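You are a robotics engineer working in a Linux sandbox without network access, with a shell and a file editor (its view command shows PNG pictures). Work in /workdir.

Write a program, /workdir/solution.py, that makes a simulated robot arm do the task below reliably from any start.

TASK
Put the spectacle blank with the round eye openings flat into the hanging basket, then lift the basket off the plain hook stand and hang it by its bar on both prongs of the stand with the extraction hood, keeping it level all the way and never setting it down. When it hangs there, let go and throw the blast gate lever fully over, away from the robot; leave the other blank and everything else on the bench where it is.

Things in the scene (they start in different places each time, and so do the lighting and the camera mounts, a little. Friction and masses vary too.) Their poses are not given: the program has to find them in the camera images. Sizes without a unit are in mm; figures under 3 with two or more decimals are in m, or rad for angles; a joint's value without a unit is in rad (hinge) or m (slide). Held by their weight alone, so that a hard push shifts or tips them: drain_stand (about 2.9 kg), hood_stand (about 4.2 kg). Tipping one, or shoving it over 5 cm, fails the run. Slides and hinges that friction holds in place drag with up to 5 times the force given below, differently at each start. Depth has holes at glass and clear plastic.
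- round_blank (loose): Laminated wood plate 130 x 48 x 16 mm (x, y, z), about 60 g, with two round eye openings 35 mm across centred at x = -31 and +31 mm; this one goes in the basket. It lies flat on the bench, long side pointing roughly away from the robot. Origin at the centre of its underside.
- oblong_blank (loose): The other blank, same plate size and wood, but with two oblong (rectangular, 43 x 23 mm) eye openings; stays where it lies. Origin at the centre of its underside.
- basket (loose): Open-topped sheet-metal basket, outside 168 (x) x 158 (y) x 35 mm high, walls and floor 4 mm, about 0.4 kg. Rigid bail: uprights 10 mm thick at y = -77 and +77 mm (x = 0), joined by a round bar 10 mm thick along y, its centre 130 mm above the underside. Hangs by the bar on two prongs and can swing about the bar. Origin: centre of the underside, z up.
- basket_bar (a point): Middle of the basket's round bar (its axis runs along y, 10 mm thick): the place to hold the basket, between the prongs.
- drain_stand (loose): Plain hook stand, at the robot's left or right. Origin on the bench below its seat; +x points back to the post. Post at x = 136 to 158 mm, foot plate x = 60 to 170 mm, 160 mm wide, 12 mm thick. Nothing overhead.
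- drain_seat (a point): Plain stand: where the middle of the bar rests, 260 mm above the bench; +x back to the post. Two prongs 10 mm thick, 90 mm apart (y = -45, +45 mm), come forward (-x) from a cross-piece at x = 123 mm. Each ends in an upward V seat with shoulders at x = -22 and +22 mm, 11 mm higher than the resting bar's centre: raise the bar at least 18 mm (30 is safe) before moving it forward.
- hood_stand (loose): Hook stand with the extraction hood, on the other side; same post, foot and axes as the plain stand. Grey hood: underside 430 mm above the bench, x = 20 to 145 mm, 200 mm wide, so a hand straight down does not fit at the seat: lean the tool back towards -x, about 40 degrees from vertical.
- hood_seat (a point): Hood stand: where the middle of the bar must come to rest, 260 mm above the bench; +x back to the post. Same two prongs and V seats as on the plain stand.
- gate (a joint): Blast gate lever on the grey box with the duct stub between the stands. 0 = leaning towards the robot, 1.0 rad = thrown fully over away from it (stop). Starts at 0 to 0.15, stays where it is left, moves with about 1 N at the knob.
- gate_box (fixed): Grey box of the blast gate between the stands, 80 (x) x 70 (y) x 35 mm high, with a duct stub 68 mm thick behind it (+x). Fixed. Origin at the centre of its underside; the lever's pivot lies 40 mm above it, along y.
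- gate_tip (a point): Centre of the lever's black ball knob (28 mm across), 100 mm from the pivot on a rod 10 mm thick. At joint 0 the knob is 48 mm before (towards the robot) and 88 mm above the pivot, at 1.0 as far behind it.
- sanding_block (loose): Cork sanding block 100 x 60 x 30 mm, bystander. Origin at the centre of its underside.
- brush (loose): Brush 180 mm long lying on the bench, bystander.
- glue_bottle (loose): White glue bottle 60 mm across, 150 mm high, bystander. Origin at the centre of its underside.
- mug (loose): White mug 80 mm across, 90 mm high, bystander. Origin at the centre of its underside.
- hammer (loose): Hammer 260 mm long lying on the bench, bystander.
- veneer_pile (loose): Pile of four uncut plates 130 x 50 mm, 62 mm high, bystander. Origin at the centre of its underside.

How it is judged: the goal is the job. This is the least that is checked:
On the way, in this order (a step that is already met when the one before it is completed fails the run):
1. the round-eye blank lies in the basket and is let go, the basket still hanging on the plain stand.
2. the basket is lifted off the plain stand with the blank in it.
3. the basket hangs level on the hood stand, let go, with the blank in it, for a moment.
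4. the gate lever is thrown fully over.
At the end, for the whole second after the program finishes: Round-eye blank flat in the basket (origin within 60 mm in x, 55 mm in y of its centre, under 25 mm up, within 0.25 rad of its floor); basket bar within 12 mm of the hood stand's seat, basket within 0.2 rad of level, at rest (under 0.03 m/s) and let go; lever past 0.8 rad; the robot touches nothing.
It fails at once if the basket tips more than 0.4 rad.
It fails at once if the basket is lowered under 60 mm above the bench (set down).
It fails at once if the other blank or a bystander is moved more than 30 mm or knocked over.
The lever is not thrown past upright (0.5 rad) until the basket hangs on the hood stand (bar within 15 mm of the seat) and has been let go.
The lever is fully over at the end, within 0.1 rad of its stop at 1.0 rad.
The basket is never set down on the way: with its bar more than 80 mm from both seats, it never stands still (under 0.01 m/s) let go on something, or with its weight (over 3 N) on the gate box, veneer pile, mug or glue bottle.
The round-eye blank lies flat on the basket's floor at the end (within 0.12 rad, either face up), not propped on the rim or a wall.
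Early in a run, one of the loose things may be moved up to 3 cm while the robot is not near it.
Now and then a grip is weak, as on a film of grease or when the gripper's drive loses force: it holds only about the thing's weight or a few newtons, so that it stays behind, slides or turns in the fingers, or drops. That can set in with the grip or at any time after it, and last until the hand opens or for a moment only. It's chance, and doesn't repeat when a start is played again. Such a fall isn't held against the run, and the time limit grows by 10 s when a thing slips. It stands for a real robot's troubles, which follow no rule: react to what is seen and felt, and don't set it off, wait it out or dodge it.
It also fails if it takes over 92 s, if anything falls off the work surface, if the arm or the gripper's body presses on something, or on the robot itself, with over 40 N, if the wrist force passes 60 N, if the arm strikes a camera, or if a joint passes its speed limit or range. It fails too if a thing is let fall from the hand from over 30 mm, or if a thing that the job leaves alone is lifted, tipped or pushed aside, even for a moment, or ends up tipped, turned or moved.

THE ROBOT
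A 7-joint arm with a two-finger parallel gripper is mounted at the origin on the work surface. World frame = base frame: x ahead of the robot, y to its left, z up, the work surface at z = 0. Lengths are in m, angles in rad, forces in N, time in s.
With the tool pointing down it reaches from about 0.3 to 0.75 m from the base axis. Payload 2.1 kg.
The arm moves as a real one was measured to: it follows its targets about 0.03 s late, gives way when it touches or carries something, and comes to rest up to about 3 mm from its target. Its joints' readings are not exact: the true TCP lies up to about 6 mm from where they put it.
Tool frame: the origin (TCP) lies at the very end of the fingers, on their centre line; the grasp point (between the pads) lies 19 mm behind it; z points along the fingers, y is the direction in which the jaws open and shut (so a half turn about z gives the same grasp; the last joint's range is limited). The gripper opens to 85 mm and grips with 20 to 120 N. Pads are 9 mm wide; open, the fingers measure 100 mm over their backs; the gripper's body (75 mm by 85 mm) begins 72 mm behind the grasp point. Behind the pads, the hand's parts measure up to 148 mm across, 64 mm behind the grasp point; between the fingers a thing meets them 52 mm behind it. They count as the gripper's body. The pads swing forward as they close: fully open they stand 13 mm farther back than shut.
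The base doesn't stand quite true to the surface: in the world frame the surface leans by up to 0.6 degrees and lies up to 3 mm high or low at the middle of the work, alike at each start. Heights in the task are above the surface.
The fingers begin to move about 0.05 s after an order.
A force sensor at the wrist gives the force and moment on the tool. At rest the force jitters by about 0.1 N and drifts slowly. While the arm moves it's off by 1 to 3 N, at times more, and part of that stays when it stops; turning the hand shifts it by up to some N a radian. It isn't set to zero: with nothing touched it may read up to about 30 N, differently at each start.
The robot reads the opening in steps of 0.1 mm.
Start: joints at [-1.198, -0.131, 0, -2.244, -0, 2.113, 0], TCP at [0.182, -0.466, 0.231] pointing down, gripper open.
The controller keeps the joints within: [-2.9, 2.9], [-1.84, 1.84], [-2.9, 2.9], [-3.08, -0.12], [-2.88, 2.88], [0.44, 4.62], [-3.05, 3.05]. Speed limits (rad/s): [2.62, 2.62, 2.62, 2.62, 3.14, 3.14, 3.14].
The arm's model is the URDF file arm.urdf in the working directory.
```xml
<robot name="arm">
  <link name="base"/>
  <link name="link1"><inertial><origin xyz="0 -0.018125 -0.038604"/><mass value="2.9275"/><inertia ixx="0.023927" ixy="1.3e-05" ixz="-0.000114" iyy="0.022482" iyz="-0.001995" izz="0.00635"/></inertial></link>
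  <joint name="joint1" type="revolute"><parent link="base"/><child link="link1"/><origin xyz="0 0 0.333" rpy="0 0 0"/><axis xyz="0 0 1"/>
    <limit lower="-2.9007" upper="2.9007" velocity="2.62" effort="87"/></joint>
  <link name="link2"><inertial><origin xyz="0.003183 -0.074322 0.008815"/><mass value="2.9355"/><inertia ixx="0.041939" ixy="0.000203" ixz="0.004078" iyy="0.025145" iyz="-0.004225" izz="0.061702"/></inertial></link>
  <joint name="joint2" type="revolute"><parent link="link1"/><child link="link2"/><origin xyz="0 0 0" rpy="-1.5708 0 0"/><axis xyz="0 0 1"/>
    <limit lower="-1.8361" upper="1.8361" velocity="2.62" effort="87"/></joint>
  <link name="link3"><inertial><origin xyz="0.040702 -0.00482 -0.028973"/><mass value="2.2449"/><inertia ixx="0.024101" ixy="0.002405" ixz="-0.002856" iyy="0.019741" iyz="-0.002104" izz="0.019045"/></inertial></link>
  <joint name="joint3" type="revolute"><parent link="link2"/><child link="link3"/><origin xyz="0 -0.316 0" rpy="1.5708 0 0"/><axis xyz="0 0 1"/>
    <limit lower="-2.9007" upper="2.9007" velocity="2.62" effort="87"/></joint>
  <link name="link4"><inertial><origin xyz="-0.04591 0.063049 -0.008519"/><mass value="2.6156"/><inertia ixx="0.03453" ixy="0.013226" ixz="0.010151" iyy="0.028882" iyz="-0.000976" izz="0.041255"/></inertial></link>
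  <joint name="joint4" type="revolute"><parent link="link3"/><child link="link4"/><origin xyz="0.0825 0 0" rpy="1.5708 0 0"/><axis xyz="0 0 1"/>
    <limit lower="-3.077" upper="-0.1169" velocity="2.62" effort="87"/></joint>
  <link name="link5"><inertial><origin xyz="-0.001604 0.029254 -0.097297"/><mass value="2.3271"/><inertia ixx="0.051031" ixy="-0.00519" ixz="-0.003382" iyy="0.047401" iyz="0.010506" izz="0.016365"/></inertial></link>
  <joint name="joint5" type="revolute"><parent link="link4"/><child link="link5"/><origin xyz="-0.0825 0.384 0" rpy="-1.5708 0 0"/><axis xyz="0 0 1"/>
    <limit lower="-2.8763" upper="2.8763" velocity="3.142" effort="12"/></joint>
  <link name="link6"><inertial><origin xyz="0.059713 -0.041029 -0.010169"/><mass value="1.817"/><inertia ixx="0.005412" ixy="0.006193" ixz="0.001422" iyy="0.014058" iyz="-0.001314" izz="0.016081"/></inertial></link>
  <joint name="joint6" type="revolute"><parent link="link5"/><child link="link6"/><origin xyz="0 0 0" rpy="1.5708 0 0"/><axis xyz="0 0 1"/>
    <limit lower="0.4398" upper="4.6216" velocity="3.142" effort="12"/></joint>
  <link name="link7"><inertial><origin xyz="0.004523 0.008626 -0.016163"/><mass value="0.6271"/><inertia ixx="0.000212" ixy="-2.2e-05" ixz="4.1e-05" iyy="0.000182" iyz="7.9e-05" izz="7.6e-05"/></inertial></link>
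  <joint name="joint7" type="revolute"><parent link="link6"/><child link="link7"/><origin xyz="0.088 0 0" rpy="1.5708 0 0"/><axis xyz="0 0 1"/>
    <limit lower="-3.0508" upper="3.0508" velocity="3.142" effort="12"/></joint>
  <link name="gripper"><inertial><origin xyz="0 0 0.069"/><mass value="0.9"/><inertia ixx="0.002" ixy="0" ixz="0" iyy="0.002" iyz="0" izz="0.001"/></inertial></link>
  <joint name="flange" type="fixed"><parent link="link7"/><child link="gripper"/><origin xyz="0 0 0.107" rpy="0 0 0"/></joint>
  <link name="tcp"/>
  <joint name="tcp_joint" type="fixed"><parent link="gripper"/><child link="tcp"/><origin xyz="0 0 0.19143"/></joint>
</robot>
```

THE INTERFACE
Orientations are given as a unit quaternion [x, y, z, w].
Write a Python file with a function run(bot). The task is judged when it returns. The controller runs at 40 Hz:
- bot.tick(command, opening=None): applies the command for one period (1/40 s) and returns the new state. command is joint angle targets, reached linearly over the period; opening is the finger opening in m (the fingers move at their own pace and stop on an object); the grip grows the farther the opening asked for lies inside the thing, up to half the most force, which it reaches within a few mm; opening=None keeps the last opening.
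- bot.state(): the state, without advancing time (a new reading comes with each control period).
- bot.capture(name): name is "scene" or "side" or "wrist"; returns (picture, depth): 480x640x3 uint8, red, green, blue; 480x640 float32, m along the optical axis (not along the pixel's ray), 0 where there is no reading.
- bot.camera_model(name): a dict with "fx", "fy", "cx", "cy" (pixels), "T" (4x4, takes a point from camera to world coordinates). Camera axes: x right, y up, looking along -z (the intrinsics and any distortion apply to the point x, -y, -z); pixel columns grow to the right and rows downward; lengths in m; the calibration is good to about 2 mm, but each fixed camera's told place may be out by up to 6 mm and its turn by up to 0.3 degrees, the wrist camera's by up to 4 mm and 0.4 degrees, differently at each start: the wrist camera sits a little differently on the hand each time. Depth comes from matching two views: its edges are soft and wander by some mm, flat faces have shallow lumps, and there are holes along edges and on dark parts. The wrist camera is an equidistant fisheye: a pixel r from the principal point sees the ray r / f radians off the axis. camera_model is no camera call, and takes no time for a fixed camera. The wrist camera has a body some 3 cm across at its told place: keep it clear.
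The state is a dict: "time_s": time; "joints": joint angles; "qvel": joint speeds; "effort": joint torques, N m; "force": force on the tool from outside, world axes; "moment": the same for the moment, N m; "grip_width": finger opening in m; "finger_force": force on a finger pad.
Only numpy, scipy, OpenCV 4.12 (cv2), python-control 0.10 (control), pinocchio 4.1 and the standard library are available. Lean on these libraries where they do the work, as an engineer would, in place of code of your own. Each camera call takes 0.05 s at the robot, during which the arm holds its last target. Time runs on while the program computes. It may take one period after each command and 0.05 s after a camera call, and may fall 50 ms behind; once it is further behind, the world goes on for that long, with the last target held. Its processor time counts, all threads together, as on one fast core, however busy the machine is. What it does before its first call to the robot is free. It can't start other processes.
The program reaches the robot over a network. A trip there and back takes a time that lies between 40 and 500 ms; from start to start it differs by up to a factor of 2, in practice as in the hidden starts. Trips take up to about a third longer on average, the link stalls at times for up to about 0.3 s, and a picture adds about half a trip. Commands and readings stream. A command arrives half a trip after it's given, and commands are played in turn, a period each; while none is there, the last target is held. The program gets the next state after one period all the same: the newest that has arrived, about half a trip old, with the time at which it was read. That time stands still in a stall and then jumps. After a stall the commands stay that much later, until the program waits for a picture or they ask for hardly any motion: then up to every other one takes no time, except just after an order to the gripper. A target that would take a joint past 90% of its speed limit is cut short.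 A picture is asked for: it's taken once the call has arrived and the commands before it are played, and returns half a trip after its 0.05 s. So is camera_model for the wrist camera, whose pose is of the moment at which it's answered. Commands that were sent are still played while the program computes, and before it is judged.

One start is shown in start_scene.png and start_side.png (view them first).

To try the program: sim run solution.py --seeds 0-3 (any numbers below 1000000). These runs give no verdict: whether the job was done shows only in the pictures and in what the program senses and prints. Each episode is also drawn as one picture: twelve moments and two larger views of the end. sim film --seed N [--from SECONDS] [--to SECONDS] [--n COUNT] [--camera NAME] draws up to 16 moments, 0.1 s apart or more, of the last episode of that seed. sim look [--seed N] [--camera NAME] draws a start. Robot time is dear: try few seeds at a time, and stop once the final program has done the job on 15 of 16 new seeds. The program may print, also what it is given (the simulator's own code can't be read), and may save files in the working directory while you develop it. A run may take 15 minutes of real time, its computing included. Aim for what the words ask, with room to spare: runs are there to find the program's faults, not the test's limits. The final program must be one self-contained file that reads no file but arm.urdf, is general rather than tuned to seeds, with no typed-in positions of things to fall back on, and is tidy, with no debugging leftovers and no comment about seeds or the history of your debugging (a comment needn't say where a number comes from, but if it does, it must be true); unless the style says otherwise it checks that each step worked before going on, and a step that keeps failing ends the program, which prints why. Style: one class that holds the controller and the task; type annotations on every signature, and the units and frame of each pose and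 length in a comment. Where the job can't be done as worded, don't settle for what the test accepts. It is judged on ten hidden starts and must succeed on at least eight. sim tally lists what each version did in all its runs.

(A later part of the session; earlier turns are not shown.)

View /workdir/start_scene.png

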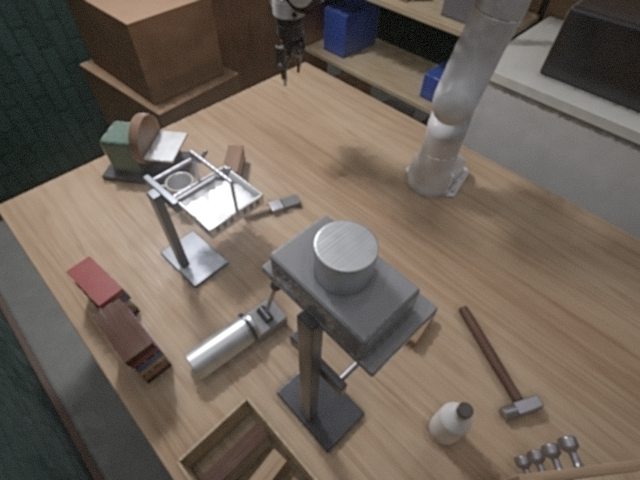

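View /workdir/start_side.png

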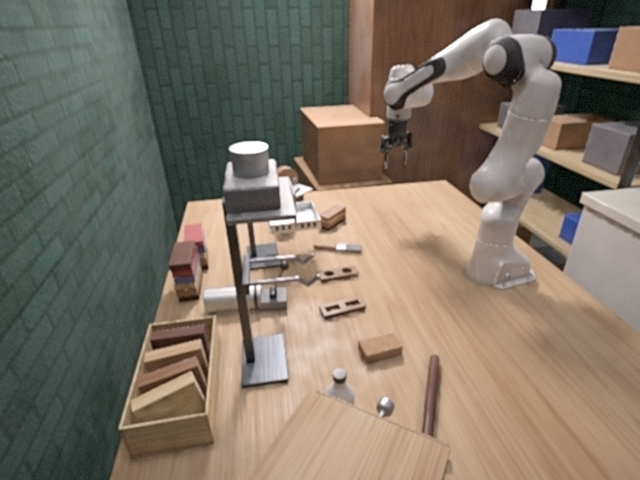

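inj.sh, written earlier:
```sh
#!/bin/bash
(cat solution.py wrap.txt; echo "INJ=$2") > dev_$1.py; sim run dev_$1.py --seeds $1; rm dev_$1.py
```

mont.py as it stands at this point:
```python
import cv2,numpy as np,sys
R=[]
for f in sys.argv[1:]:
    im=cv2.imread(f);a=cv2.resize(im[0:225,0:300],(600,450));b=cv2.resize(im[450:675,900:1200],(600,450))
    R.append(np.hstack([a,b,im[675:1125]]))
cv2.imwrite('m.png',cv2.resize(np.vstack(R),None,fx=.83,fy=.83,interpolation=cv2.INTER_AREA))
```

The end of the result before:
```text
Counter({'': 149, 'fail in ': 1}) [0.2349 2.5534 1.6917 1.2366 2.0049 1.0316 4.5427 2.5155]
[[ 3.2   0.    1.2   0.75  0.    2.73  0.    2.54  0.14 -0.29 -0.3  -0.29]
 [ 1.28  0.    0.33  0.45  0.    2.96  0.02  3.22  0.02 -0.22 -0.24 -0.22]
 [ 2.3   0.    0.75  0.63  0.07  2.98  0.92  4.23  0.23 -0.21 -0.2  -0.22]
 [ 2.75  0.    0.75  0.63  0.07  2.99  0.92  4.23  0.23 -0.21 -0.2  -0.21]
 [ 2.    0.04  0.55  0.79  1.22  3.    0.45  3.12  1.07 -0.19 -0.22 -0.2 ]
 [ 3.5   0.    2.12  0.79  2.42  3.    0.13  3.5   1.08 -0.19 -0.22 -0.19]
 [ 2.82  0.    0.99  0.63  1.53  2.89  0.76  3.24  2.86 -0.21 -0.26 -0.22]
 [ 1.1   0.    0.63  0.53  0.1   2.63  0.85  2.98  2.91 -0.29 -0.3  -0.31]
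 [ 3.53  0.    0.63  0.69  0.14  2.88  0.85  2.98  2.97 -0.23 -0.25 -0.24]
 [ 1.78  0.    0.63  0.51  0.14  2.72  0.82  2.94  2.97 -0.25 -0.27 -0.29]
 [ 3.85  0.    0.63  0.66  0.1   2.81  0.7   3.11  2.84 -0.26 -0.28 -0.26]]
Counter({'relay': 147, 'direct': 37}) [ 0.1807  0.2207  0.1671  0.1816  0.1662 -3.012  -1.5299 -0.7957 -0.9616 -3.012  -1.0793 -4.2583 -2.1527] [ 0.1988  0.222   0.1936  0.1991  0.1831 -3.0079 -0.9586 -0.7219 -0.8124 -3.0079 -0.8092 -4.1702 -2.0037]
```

```bash
cd /workdir; ./inj.sh 5 "{'blank':3.3,'basket':3.6}"
```

```text
seed 5: ran (81.68 s, 2.58 s of it while the program computed)
  peaks (forces smoothed over 0.04 s; joint_speed as a share of its limit): {'wrist_N': 13.1, 'joint_speed': 0.56}
  printed:
      7.7 s  grip of 45.1 mm and 63 N
    INJECT blank 11.04 [0.4413 0.2438 0.27  ]
     11.8 s  the load has slipped out of the fingers
     19.3 s  grip of 44.7 mm and 63 N
     21.8 s  putting the blank down for a better grip
     33.1 s  grip of 45.1 mm and 63 N
     46.4 s  the blank lies in the basket
     49.4 s  grip of 6.6 mm and 59 N
     50.4 s  lifted 5.4 N
    INJECT basket 53.03 [ 0.5184 -0.068   0.2845]
     54.8 s  the load has slipped out of the fingers
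     54.8 s  no hold on the basket
     60.8 s  grip of 6.6 mm and 58 N
     62.6 s  lifted 5.1 N
     71.4 s  bar 1 mm from the seat, basket 0.02 rad from level
     80.2 s  lever at 0.98 rad
     80.2 s  done
    LOG data/r_41277.pkl
seed 5 drawn, picture: /workdir/pics/film_28_5.png
1 run
```

```bash
cd /workdir; md5sum solution.py; sim run solution.py --seeds 200-203; sim run solution.py --seeds 204-207
```

```text
cedab1b5f0dc5c82daad75de5399e8a6  solution.py
seed 200: ran (47.47 s, 0.96 s of it while the program computed)
  peaks (forces smoothed over 0.04 s; joint_speed as a share of its limit): {'wrist_N': 10.29, 'joint_speed': 0.56}
  printed:
      8.1 s  grip of 45.1 mm and 63 N
     21.7 s  the blank lies in the basket
     24.7 s  grip of 6.6 mm and 59 N
     25.7 s  lifted 5.0 N
     36.6 s  bar 3 mm from the seat, basket 0.01 rad from level
     46.1 s  lever at 0.98 rad
     46.1 s  done
seed 201: ran (46.64 s, 0.97 s of it while the program computed)
  peaks (forces smoothed over 0.04 s; joint_speed as a share of its limit): {'wrist_N': 9.51, 'joint_speed': 0.6}
  printed:
      8.1 s  grip of 45.1 mm and 64 N
     21.1 s  the blank lies in the basket
     24.4 s  grip of 6.7 mm and 59 N
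     25.4 s  lifted 4.1 N
     36.1 s  bar 2 mm from the seat, basket 0.02 rad from level
     45.3 s  lever at 0.98 rad
     45.3 s  done
seed 202: ran (46.48 s, 1.09 s of it while the program computed)
  peaks (forces smoothed over 0.04 s; joint_speed as a share of its limit): {'wrist_N': 12.03, 'joint_speed': 0.56}
  printed:
      8.3 s  grip of 45.1 mm and 64 N
     21.0 s  the blank lies in the basket
     24.1 s  grip of 6.6 mm and 59 N
     25.1 s  lifted 4.4 N
     36.1 s  bar 2 mm from the seat, basket 0.02 rad from level
     45.1 s  lever at 0.97 rad
     45.1 s  done
seed 203: ran (47.61 s, 0.96 s of it while the program computed)
  peaks (forces smoothed over 0.04 s; joint_speed as a share of its limit): {'wrist_N': 7.79, 'joint_speed': 0.58}
  printed:
      8.3 s  grip of 45.1 mm and 63 N
     21.4 s  the blank lies in the basket
     24.6 s  grip of 6.6 mm and 59 N
     25.6 s  lifted 4.4 N
     36.7 s  bar 2 mm from the seat, basket 0.01 rad from level
     46.3 s  lever at 0.98 rad
     46.3 s  done
seed 200 drawn, picture: /workdir/pics/film_32_200.png
seed 201 drawn, picture: /workdir/pics/film_32_201.png
seed 202 drawn, picture: /workdir/pics/film_32_202.png
seed 203 drawn, picture: /workdir/pics/film_32_203.png
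4 run
seed 204: ran (47.28 s, 1.08 s of it while the program computed)
  peaks (forces smoothed over 0.04 s; joint_speed as a share of its limit): {'wrist_N': 10.9, 'joint_speed': 0.59}
  printed:
      8.3 s  grip of 45.1 mm and 63 N
     21.6 s  the blank lies in the basket
     24.6 s  grip of 6.7 mm and 59 N
     25.6 s  lifted 5.1 N
     36.3 s  bar 2 mm from the seat, basket 0.01 rad from level
     45.9 s  lever at 0.98 rad
     45.9 s  done
seed 205: ran (46.56 s, 1.12 s of it while the program computed)
  peaks (forces smoothed over 0.04 s; joint_speed as a share of its limit): {'wrist_N': 10.65, 'joint_speed': 0.58}
  printed:
      8.2 s  grip of 44.9 mm and 63 N
     21.2 s  the blank lies in the basket
     24.2 s  grip of 6.6 mm and 59 N
     25.1 s  lifted 5.0 N
     35.8 s  bar 2 mm from the seat, basket 0.02 rad from level
     45.2 s  lever at 0.98 rad
     45.2 s  done
seed 206: ran (46.32 s, 1.18 s of it while the program computed)
  peaks (forces smoothed over 0.04 s; joint_speed as a share of its limit): {'wrist_N': 10.34, 'joint_speed': 0.64}
  printed:
      8.5 s  grip of 44.9 mm and 63 N
     21.0 s  the blank lies in the basket
     24.1 s  grip of 6.6 mm and 59 N
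     25.1 s  lifted 5.4 N
     36.1 s  bar 1 mm from the seat, basket 0.02 rad from level
     45.0 s  lever at 0.98 rad
     45.0 s  done
seed 207: ran (45.72 s, 0.92 s of it while the program computed)
  peaks (forces smoothed over 0.04 s; joint_speed as a share of its limit): {'wrist_N': 9.85, 'joint_speed': 0.56}
  printed:
      7.9 s  grip of 44.9 mm and 63 N
     20.1 s  the blank lies in the basket
     23.1 s  grip of 6.6 mm and 59 N
     24.1 s  lifted 4.2 N
     35.1 s  bar 2 mm from the seat, basket 0.01 rad from level
     44.4 s  lever at 0.98 rad
     44.4 s  done
seed 204 drawn, picture: /workdir/pics/film_36_204.png
seed 205 drawn, picture: /workdir/pics/film_36_205.png
seed 206 drawn, picture: /workdir/pics/film_36_206.png
seed 207 drawn, picture: /workdir/pics/film_36_207.png
4 run
```

```bash
cd /workdir; sim run solution.py --seeds 208-211; sim run solution.py --seeds 212-215; sed -i 's/fx=.83,fy=.83/fx=.6,fy=.6/' mont.py; python3 mont.py pics/film_*_20[0-7].png; mv m.png mA.png; python3 mont.py pics/film_*_20[89].png pics/film_*_21[0-5].png; mv m.png mB.png
```

View /workdir/mA.png

View /workdir/mB.png

```text
seed 208: ran (45.91 s, 0.87 s of it while the program computed)
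  peaks (forces smoothed over 0.04 s; joint_speed as a share of its limit): {'wrist_N': 8.26, 'joint_speed': 0.59}
  printed:
      7.9 s  grip of 44.8 mm and 64 N
     20.9 s  the blank lies in the basket
     23.9 s  grip of 6.4 mm and 59 N
     24.9 s  lifted 5.5 N
     36.1 s  bar 3 mm from the seat, basket 0.02 rad from level
     44.6 s  lever at 0.99 rad
     44.6 s  done
seed 209: ran (46.09 s, 0.86 s of it while the program computed)
  peaks (forces smoothed over 0.04 s; joint_speed as a share of its limit): {'wrist_N': 11.75, 'joint_speed': 0.57}
  printed:
      7.9 s  grip of 44.9 mm and 64 N
     21.2 s  the blank lies in the basket
     24.2 s  grip of 6.6 mm and 59 N
     25.1 s  lifted 4.4 N
     36.2 s  bar 1 mm from the seat, basket 0.01 rad from level
     44.8 s  lever at 0.98 rad
     44.8 s  done
seed 210: ran (45.41 s, 0.93 s of it while the program computed)
  peaks (forces smoothed over 0.04 s; joint_speed as a share of its limit): {'wrist_N': 7.71, 'joint_speed': 0.63}
  printed:
      8.2 s  grip of 44.9 mm and 64 N
     20.6 s  the blank lies in the basket
     23.7 s  grip of 6.6 mm and 59 N
     24.7 s  lifted 4.9 N
     35.4 s  bar 0 mm from the seat, basket 0.01 rad from level
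     44.1 s  lever at 0.99 rad
     44.1 s  done
seed 211: ran (46.83 s, 0.88 s of it while the program computed)
  peaks (forces smoothed over 0.04 s; joint_speed as a share of its limit): {'wrist_N': 12.19, 'joint_speed': 0.64}
  printed:
      8.1 s  grip of 45.1 mm and 64 N
     21.0 s  the blank lies in the basket
     24.0 s  grip of 6.7 mm and 59 N
     25.0 s  lifted 4.6 N
     36.1 s  bar 2 mm from the seat, basket 0.02 rad from level
     45.5 s  lever at 0.98 rad
     45.5 s  done
seed 208 drawn, picture: /workdir/pics/film_40_208.png
seed 209 drawn, picture: /workdir/pics/film_40_209.png
seed 210 drawn, picture: /workdir/pics/film_40_210.png
seed 211 drawn, picture: /workdir/pics/film_40_211.png
4 run
seed 212: ran (45.33 s, 0.96 s of it while the program computed)
  peaks (forces smoothed over 0.04 s; joint_speed as a share of its limit): {'wrist_N': 12.76, 'joint_speed': 0.57}
  printed:
      7.7 s  grip of 44.9 mm and 63 N
     20.8 s  the blank lies in the basket
     24.0 s  grip of 6.6 mm and 59 N
     24.9 s  lifted 5.8 N
     35.5 s  bar 3 mm from the seat, basket 0.01 rad from level
     44.0 s  lever at 0.98 rad
     44.0 s  done
seed 213: ran (46.27 s, 0.78 s of it while the program computed)
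  peaks (forces smoothed over 0.04 s; joint_speed as a share of its limit): {'wrist_N': 8.94, 'joint_speed': 0.54}
  printed:
      8.3 s  grip of 44.9 mm and 64 N
     21.3 s  the blank lies in the basket
     24.3 s  grip of 6.6 mm and 59 N
     25.3 s  lifted 4.1 N
     36.6 s  bar 1 mm from the seat, basket 0.01 rad from level
     44.9 s  lever at 0.98 rad
     44.9 s  done
seed 214: ran (45.65 s, 1.0 s of it while the program computed)
  peaks (forces smoothed over 0.04 s; joint_speed as a share of its limit): {'wrist_N': 9.84, 'joint_speed': 0.51}
  printed:
      7.8 s  grip of 44.9 mm and 64 N
     20.4 s  the blank lies in the basket
     23.3 s  grip of 6.6 mm and 59 N
     24.3 s  lifted 4.0 N
     35.0 s  bar 1 mm from the seat, basket 0.01 rad from level
     44.3 s  lever at 0.98 rad
     44.3 s  done
seed 215: ran (46.17 s, 0.78 s of it while the program computed)
  peaks (forces smoothed over 0.04 s; joint_speed as a share of its limit): {'wrist_N': 12.87, 'joint_speed': 0.63}
  printed:
      7.7 s  grip of 45.2 mm and 63 N
     20.9 s  the blank lies in the basket
     23.8 s  grip of 6.7 mm and 59 N
     24.8 s  lifted 4.0 N
     35.9 s  bar 1 mm from the seat, basket 0.00 rad from level
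     44.8 s  lever at 0.98 rad
     44.8 s  done
seed 212 drawn, picture: /workdir/pics/film_44_212.png
seed 213 drawn, picture: /workdir/pics/film_44_213.png
seed 214 drawn, picture: /workdir/pics/film_44_214.png
seed 215 drawn, picture: /workdir/pics/film_44_215.png
4 run
```

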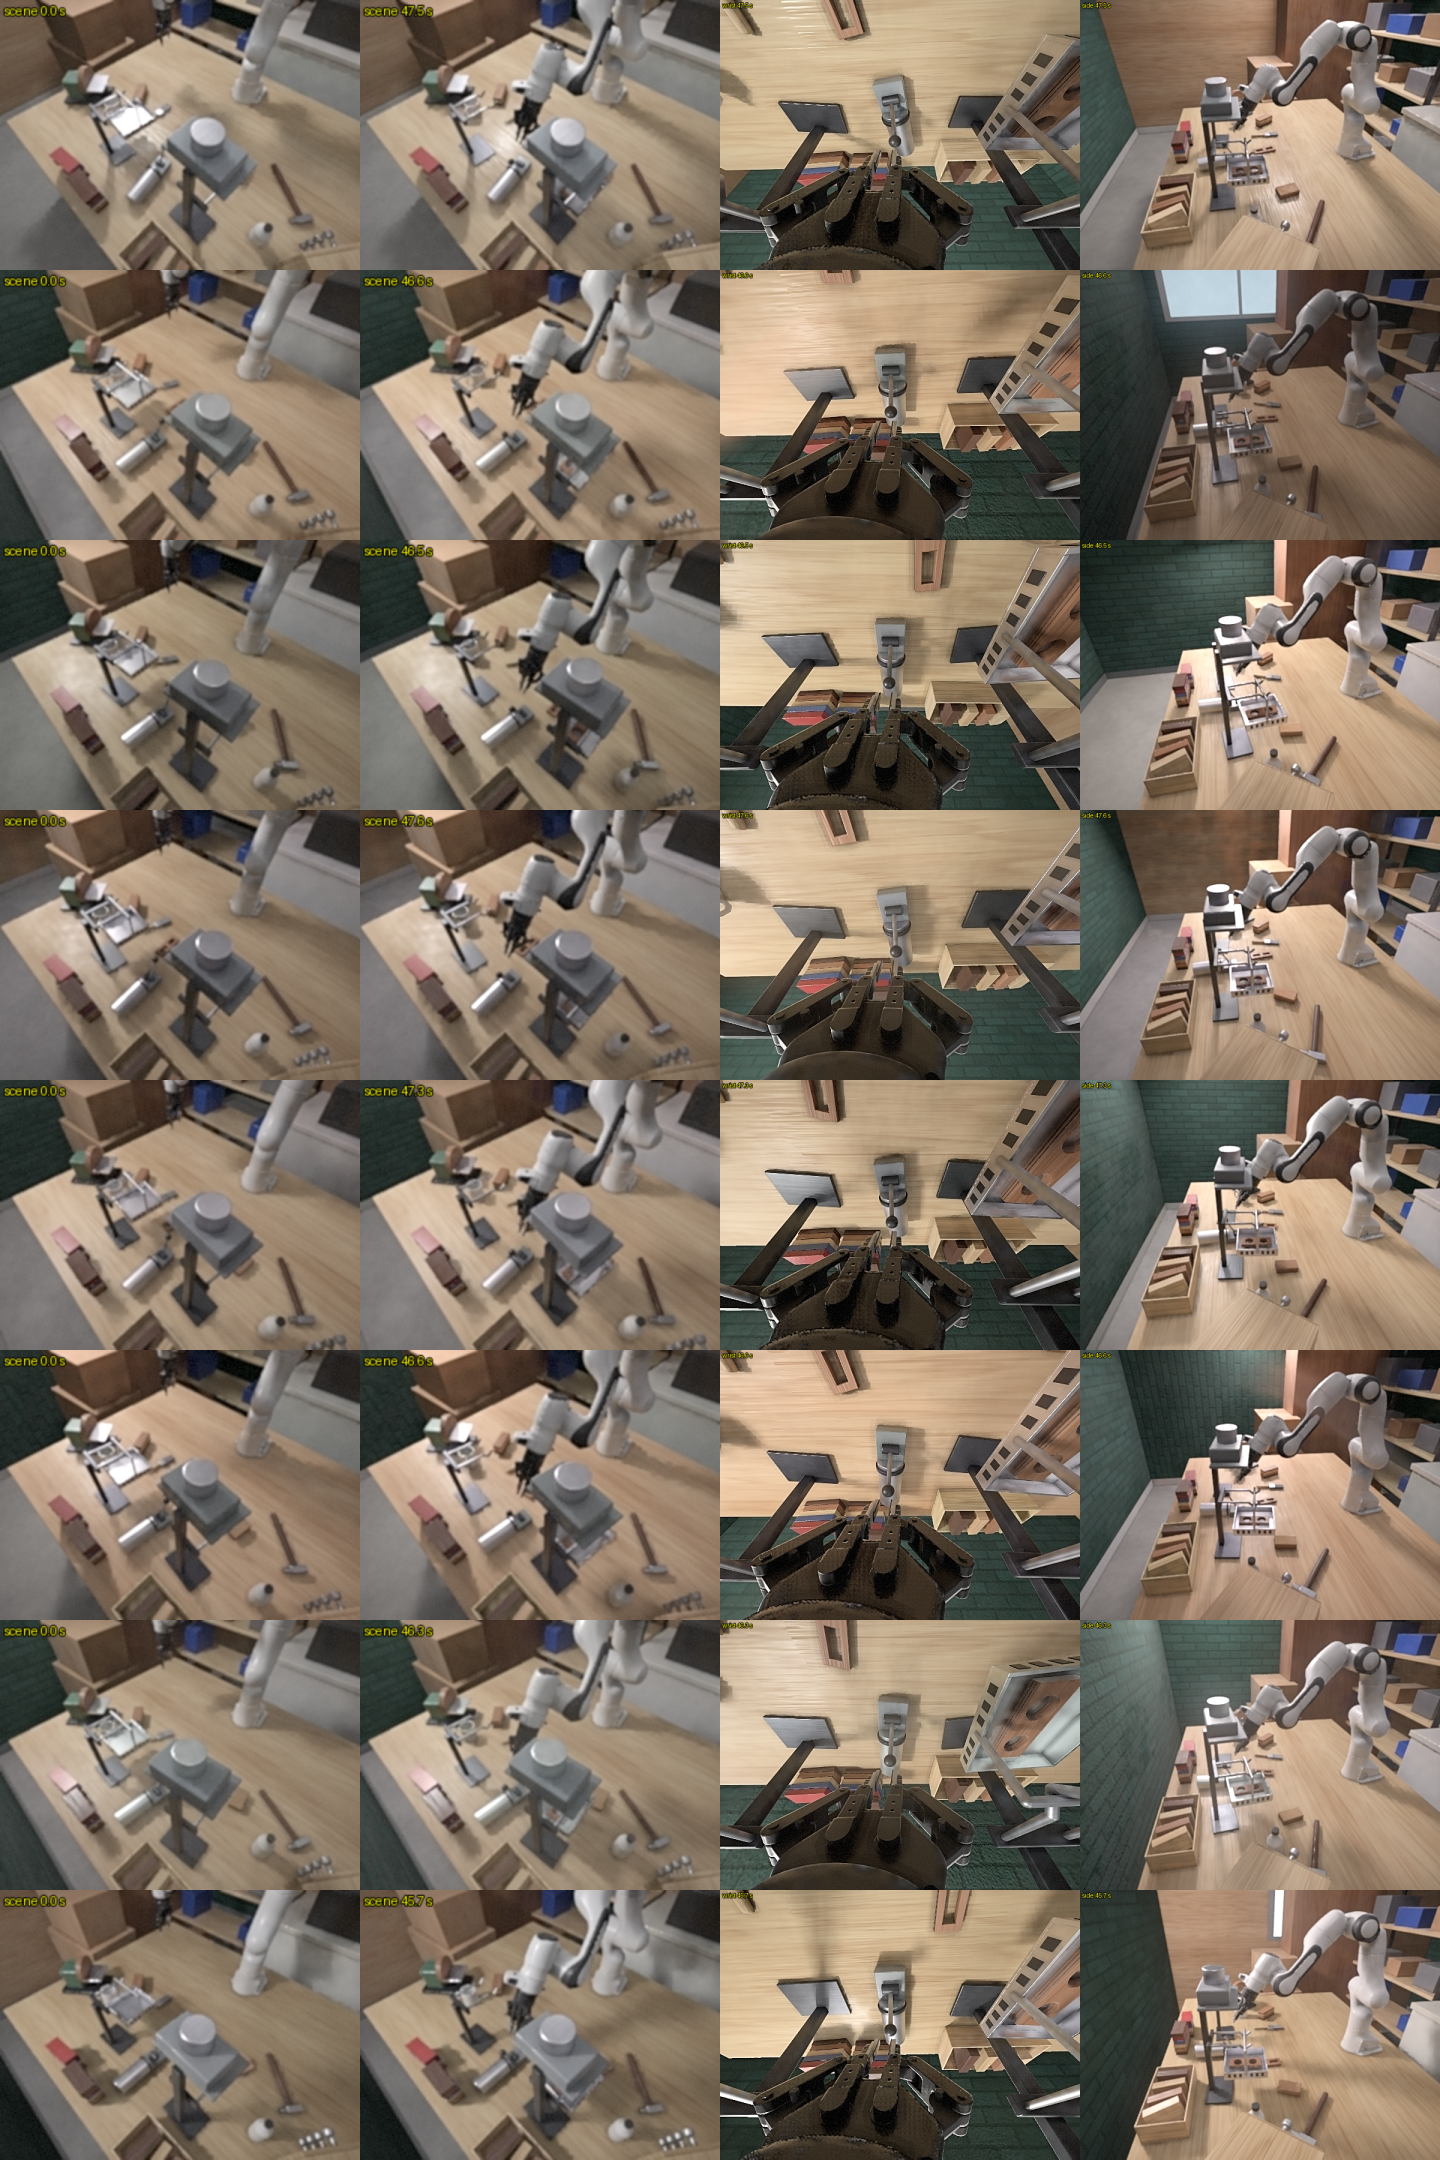

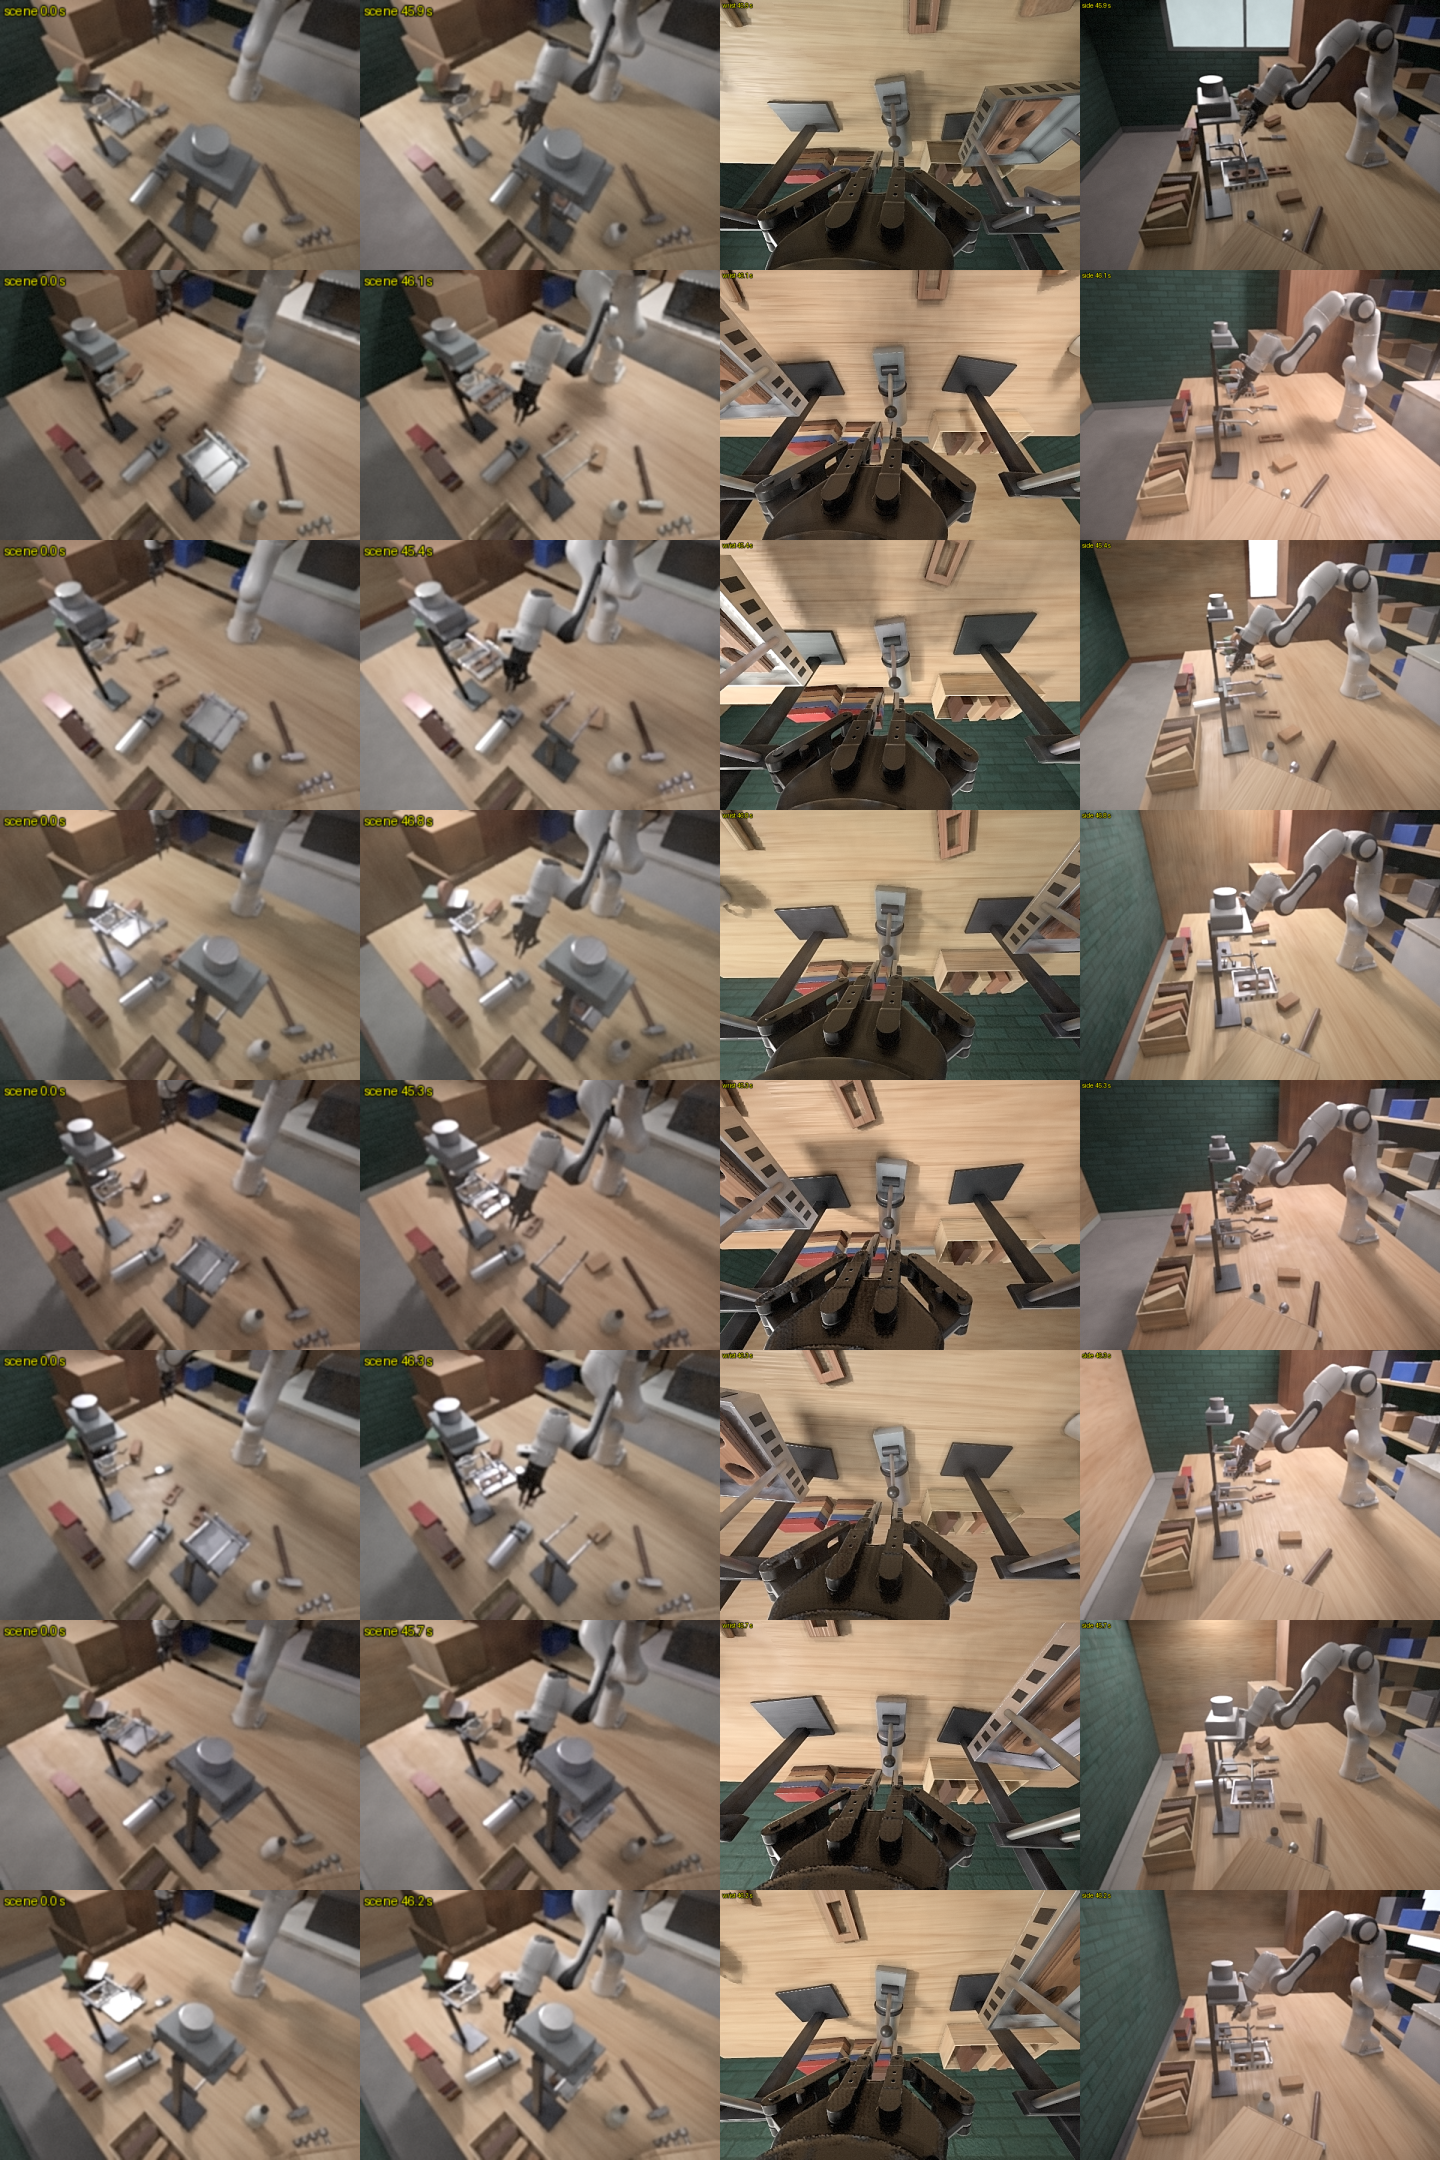

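```bash
cd /workdir; md5sum solution.py; grep -n -i -E "dbg|inject|seed |open\(|pickle" solution.py; python3 - <<'E'
import ast
t=ast.parse(open('solution.py').read())
print('classes',[n.name for n in ast.walk(t) if isinstance(n,ast.ClassDef)])
print('unannotated',[n.name for n in ast.walk(t) if isinstance(n,ast.FunctionDef) and (n.returns is None or any(a.annotation is None for a in n.args.args if a.arg not in('self','cls')))])
E
sim tally; mkdir -p dev; mv p0.py p1.py pl.py sv.py t[0-9]*.py u.py v1.py v2.py v1_nominal.py v2_dbg.py dev.py mont.py wrap.txt inj.sh o1 o2 o3 m*.png data dev/; ls
```

```text
cedab1b5f0dc5c82daad75de5399e8a6  solution.py
356:        for seed in tree.query(self.thin(points, 0.02))[1]:
classes ['BasketJob']
unannotated []
versions 1-7: 14 runs
version 8, dev_5.py: 1 runs, on seeds 5; peak wrist force 14 N, highest fall 194 mm, largest shift of a thing to be left alone 32 mm
version 9, dev_6.py: 1 runs, on seeds 6; peak wrist force 6 N, highest fall 97 mm, largest shift of a thing to be left alone 25 mm
version 10, dev_3.py: 1 runs, on seeds 3; peak wrist force 13 N, highest fall 27 mm, largest shift of a thing to be left alone 0 mm
version 11, dev_5.py: 1 runs, on seeds 5; peak wrist force 17 N, highest fall 178 mm, largest shift of a thing to be left alone 12 mm
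version 12, dev_6.py: 1 runs, on seeds 6; peak wrist force 10 N, highest fall 99 mm, largest shift of a thing to be left alone 17 mm
version 13, dev_5.py: 1 runs, on seeds 5; peak wrist force 10 N, highest fall 84 mm, largest shift of a thing to be left alone 19 mm
version 14, dev_6.py: 1 runs, on seeds 6; peak wrist force 13 N, highest fall 92 mm, largest shift of a thing to be left alone 13 mm
version 15, solution.py: 4 runs, on seeds 100-103; peak wrist force 13 N, highest fall 0 mm, largest shift of a thing to be left alone 0 mm
version 16, dev_5.py: 1 runs, on seeds 5; peak wrist force 5 N, highest fall 172 mm, largest shift of a thing to be left alone 5 mm
version 17, dev_6.py: 1 runs, on seeds 6; peak wrist force 13 N, highest fall 6 mm, largest shift of a thing to be left alone 0 mm
version 18, dev_5.py: 1 runs, on seeds 5; peak wrist force 13 N, highest fall 194 mm, largest shift of a thing to be left alone 7 mm
version 19, solution.py as it stands: 16 runs, on seeds 200-215; peak wrist force 13 N, highest fall 0 mm, largest shift of a thing to be left alone 0 mm
arm.urdf
dev
pics
solution.py
start_scene.png
start_side.png
```

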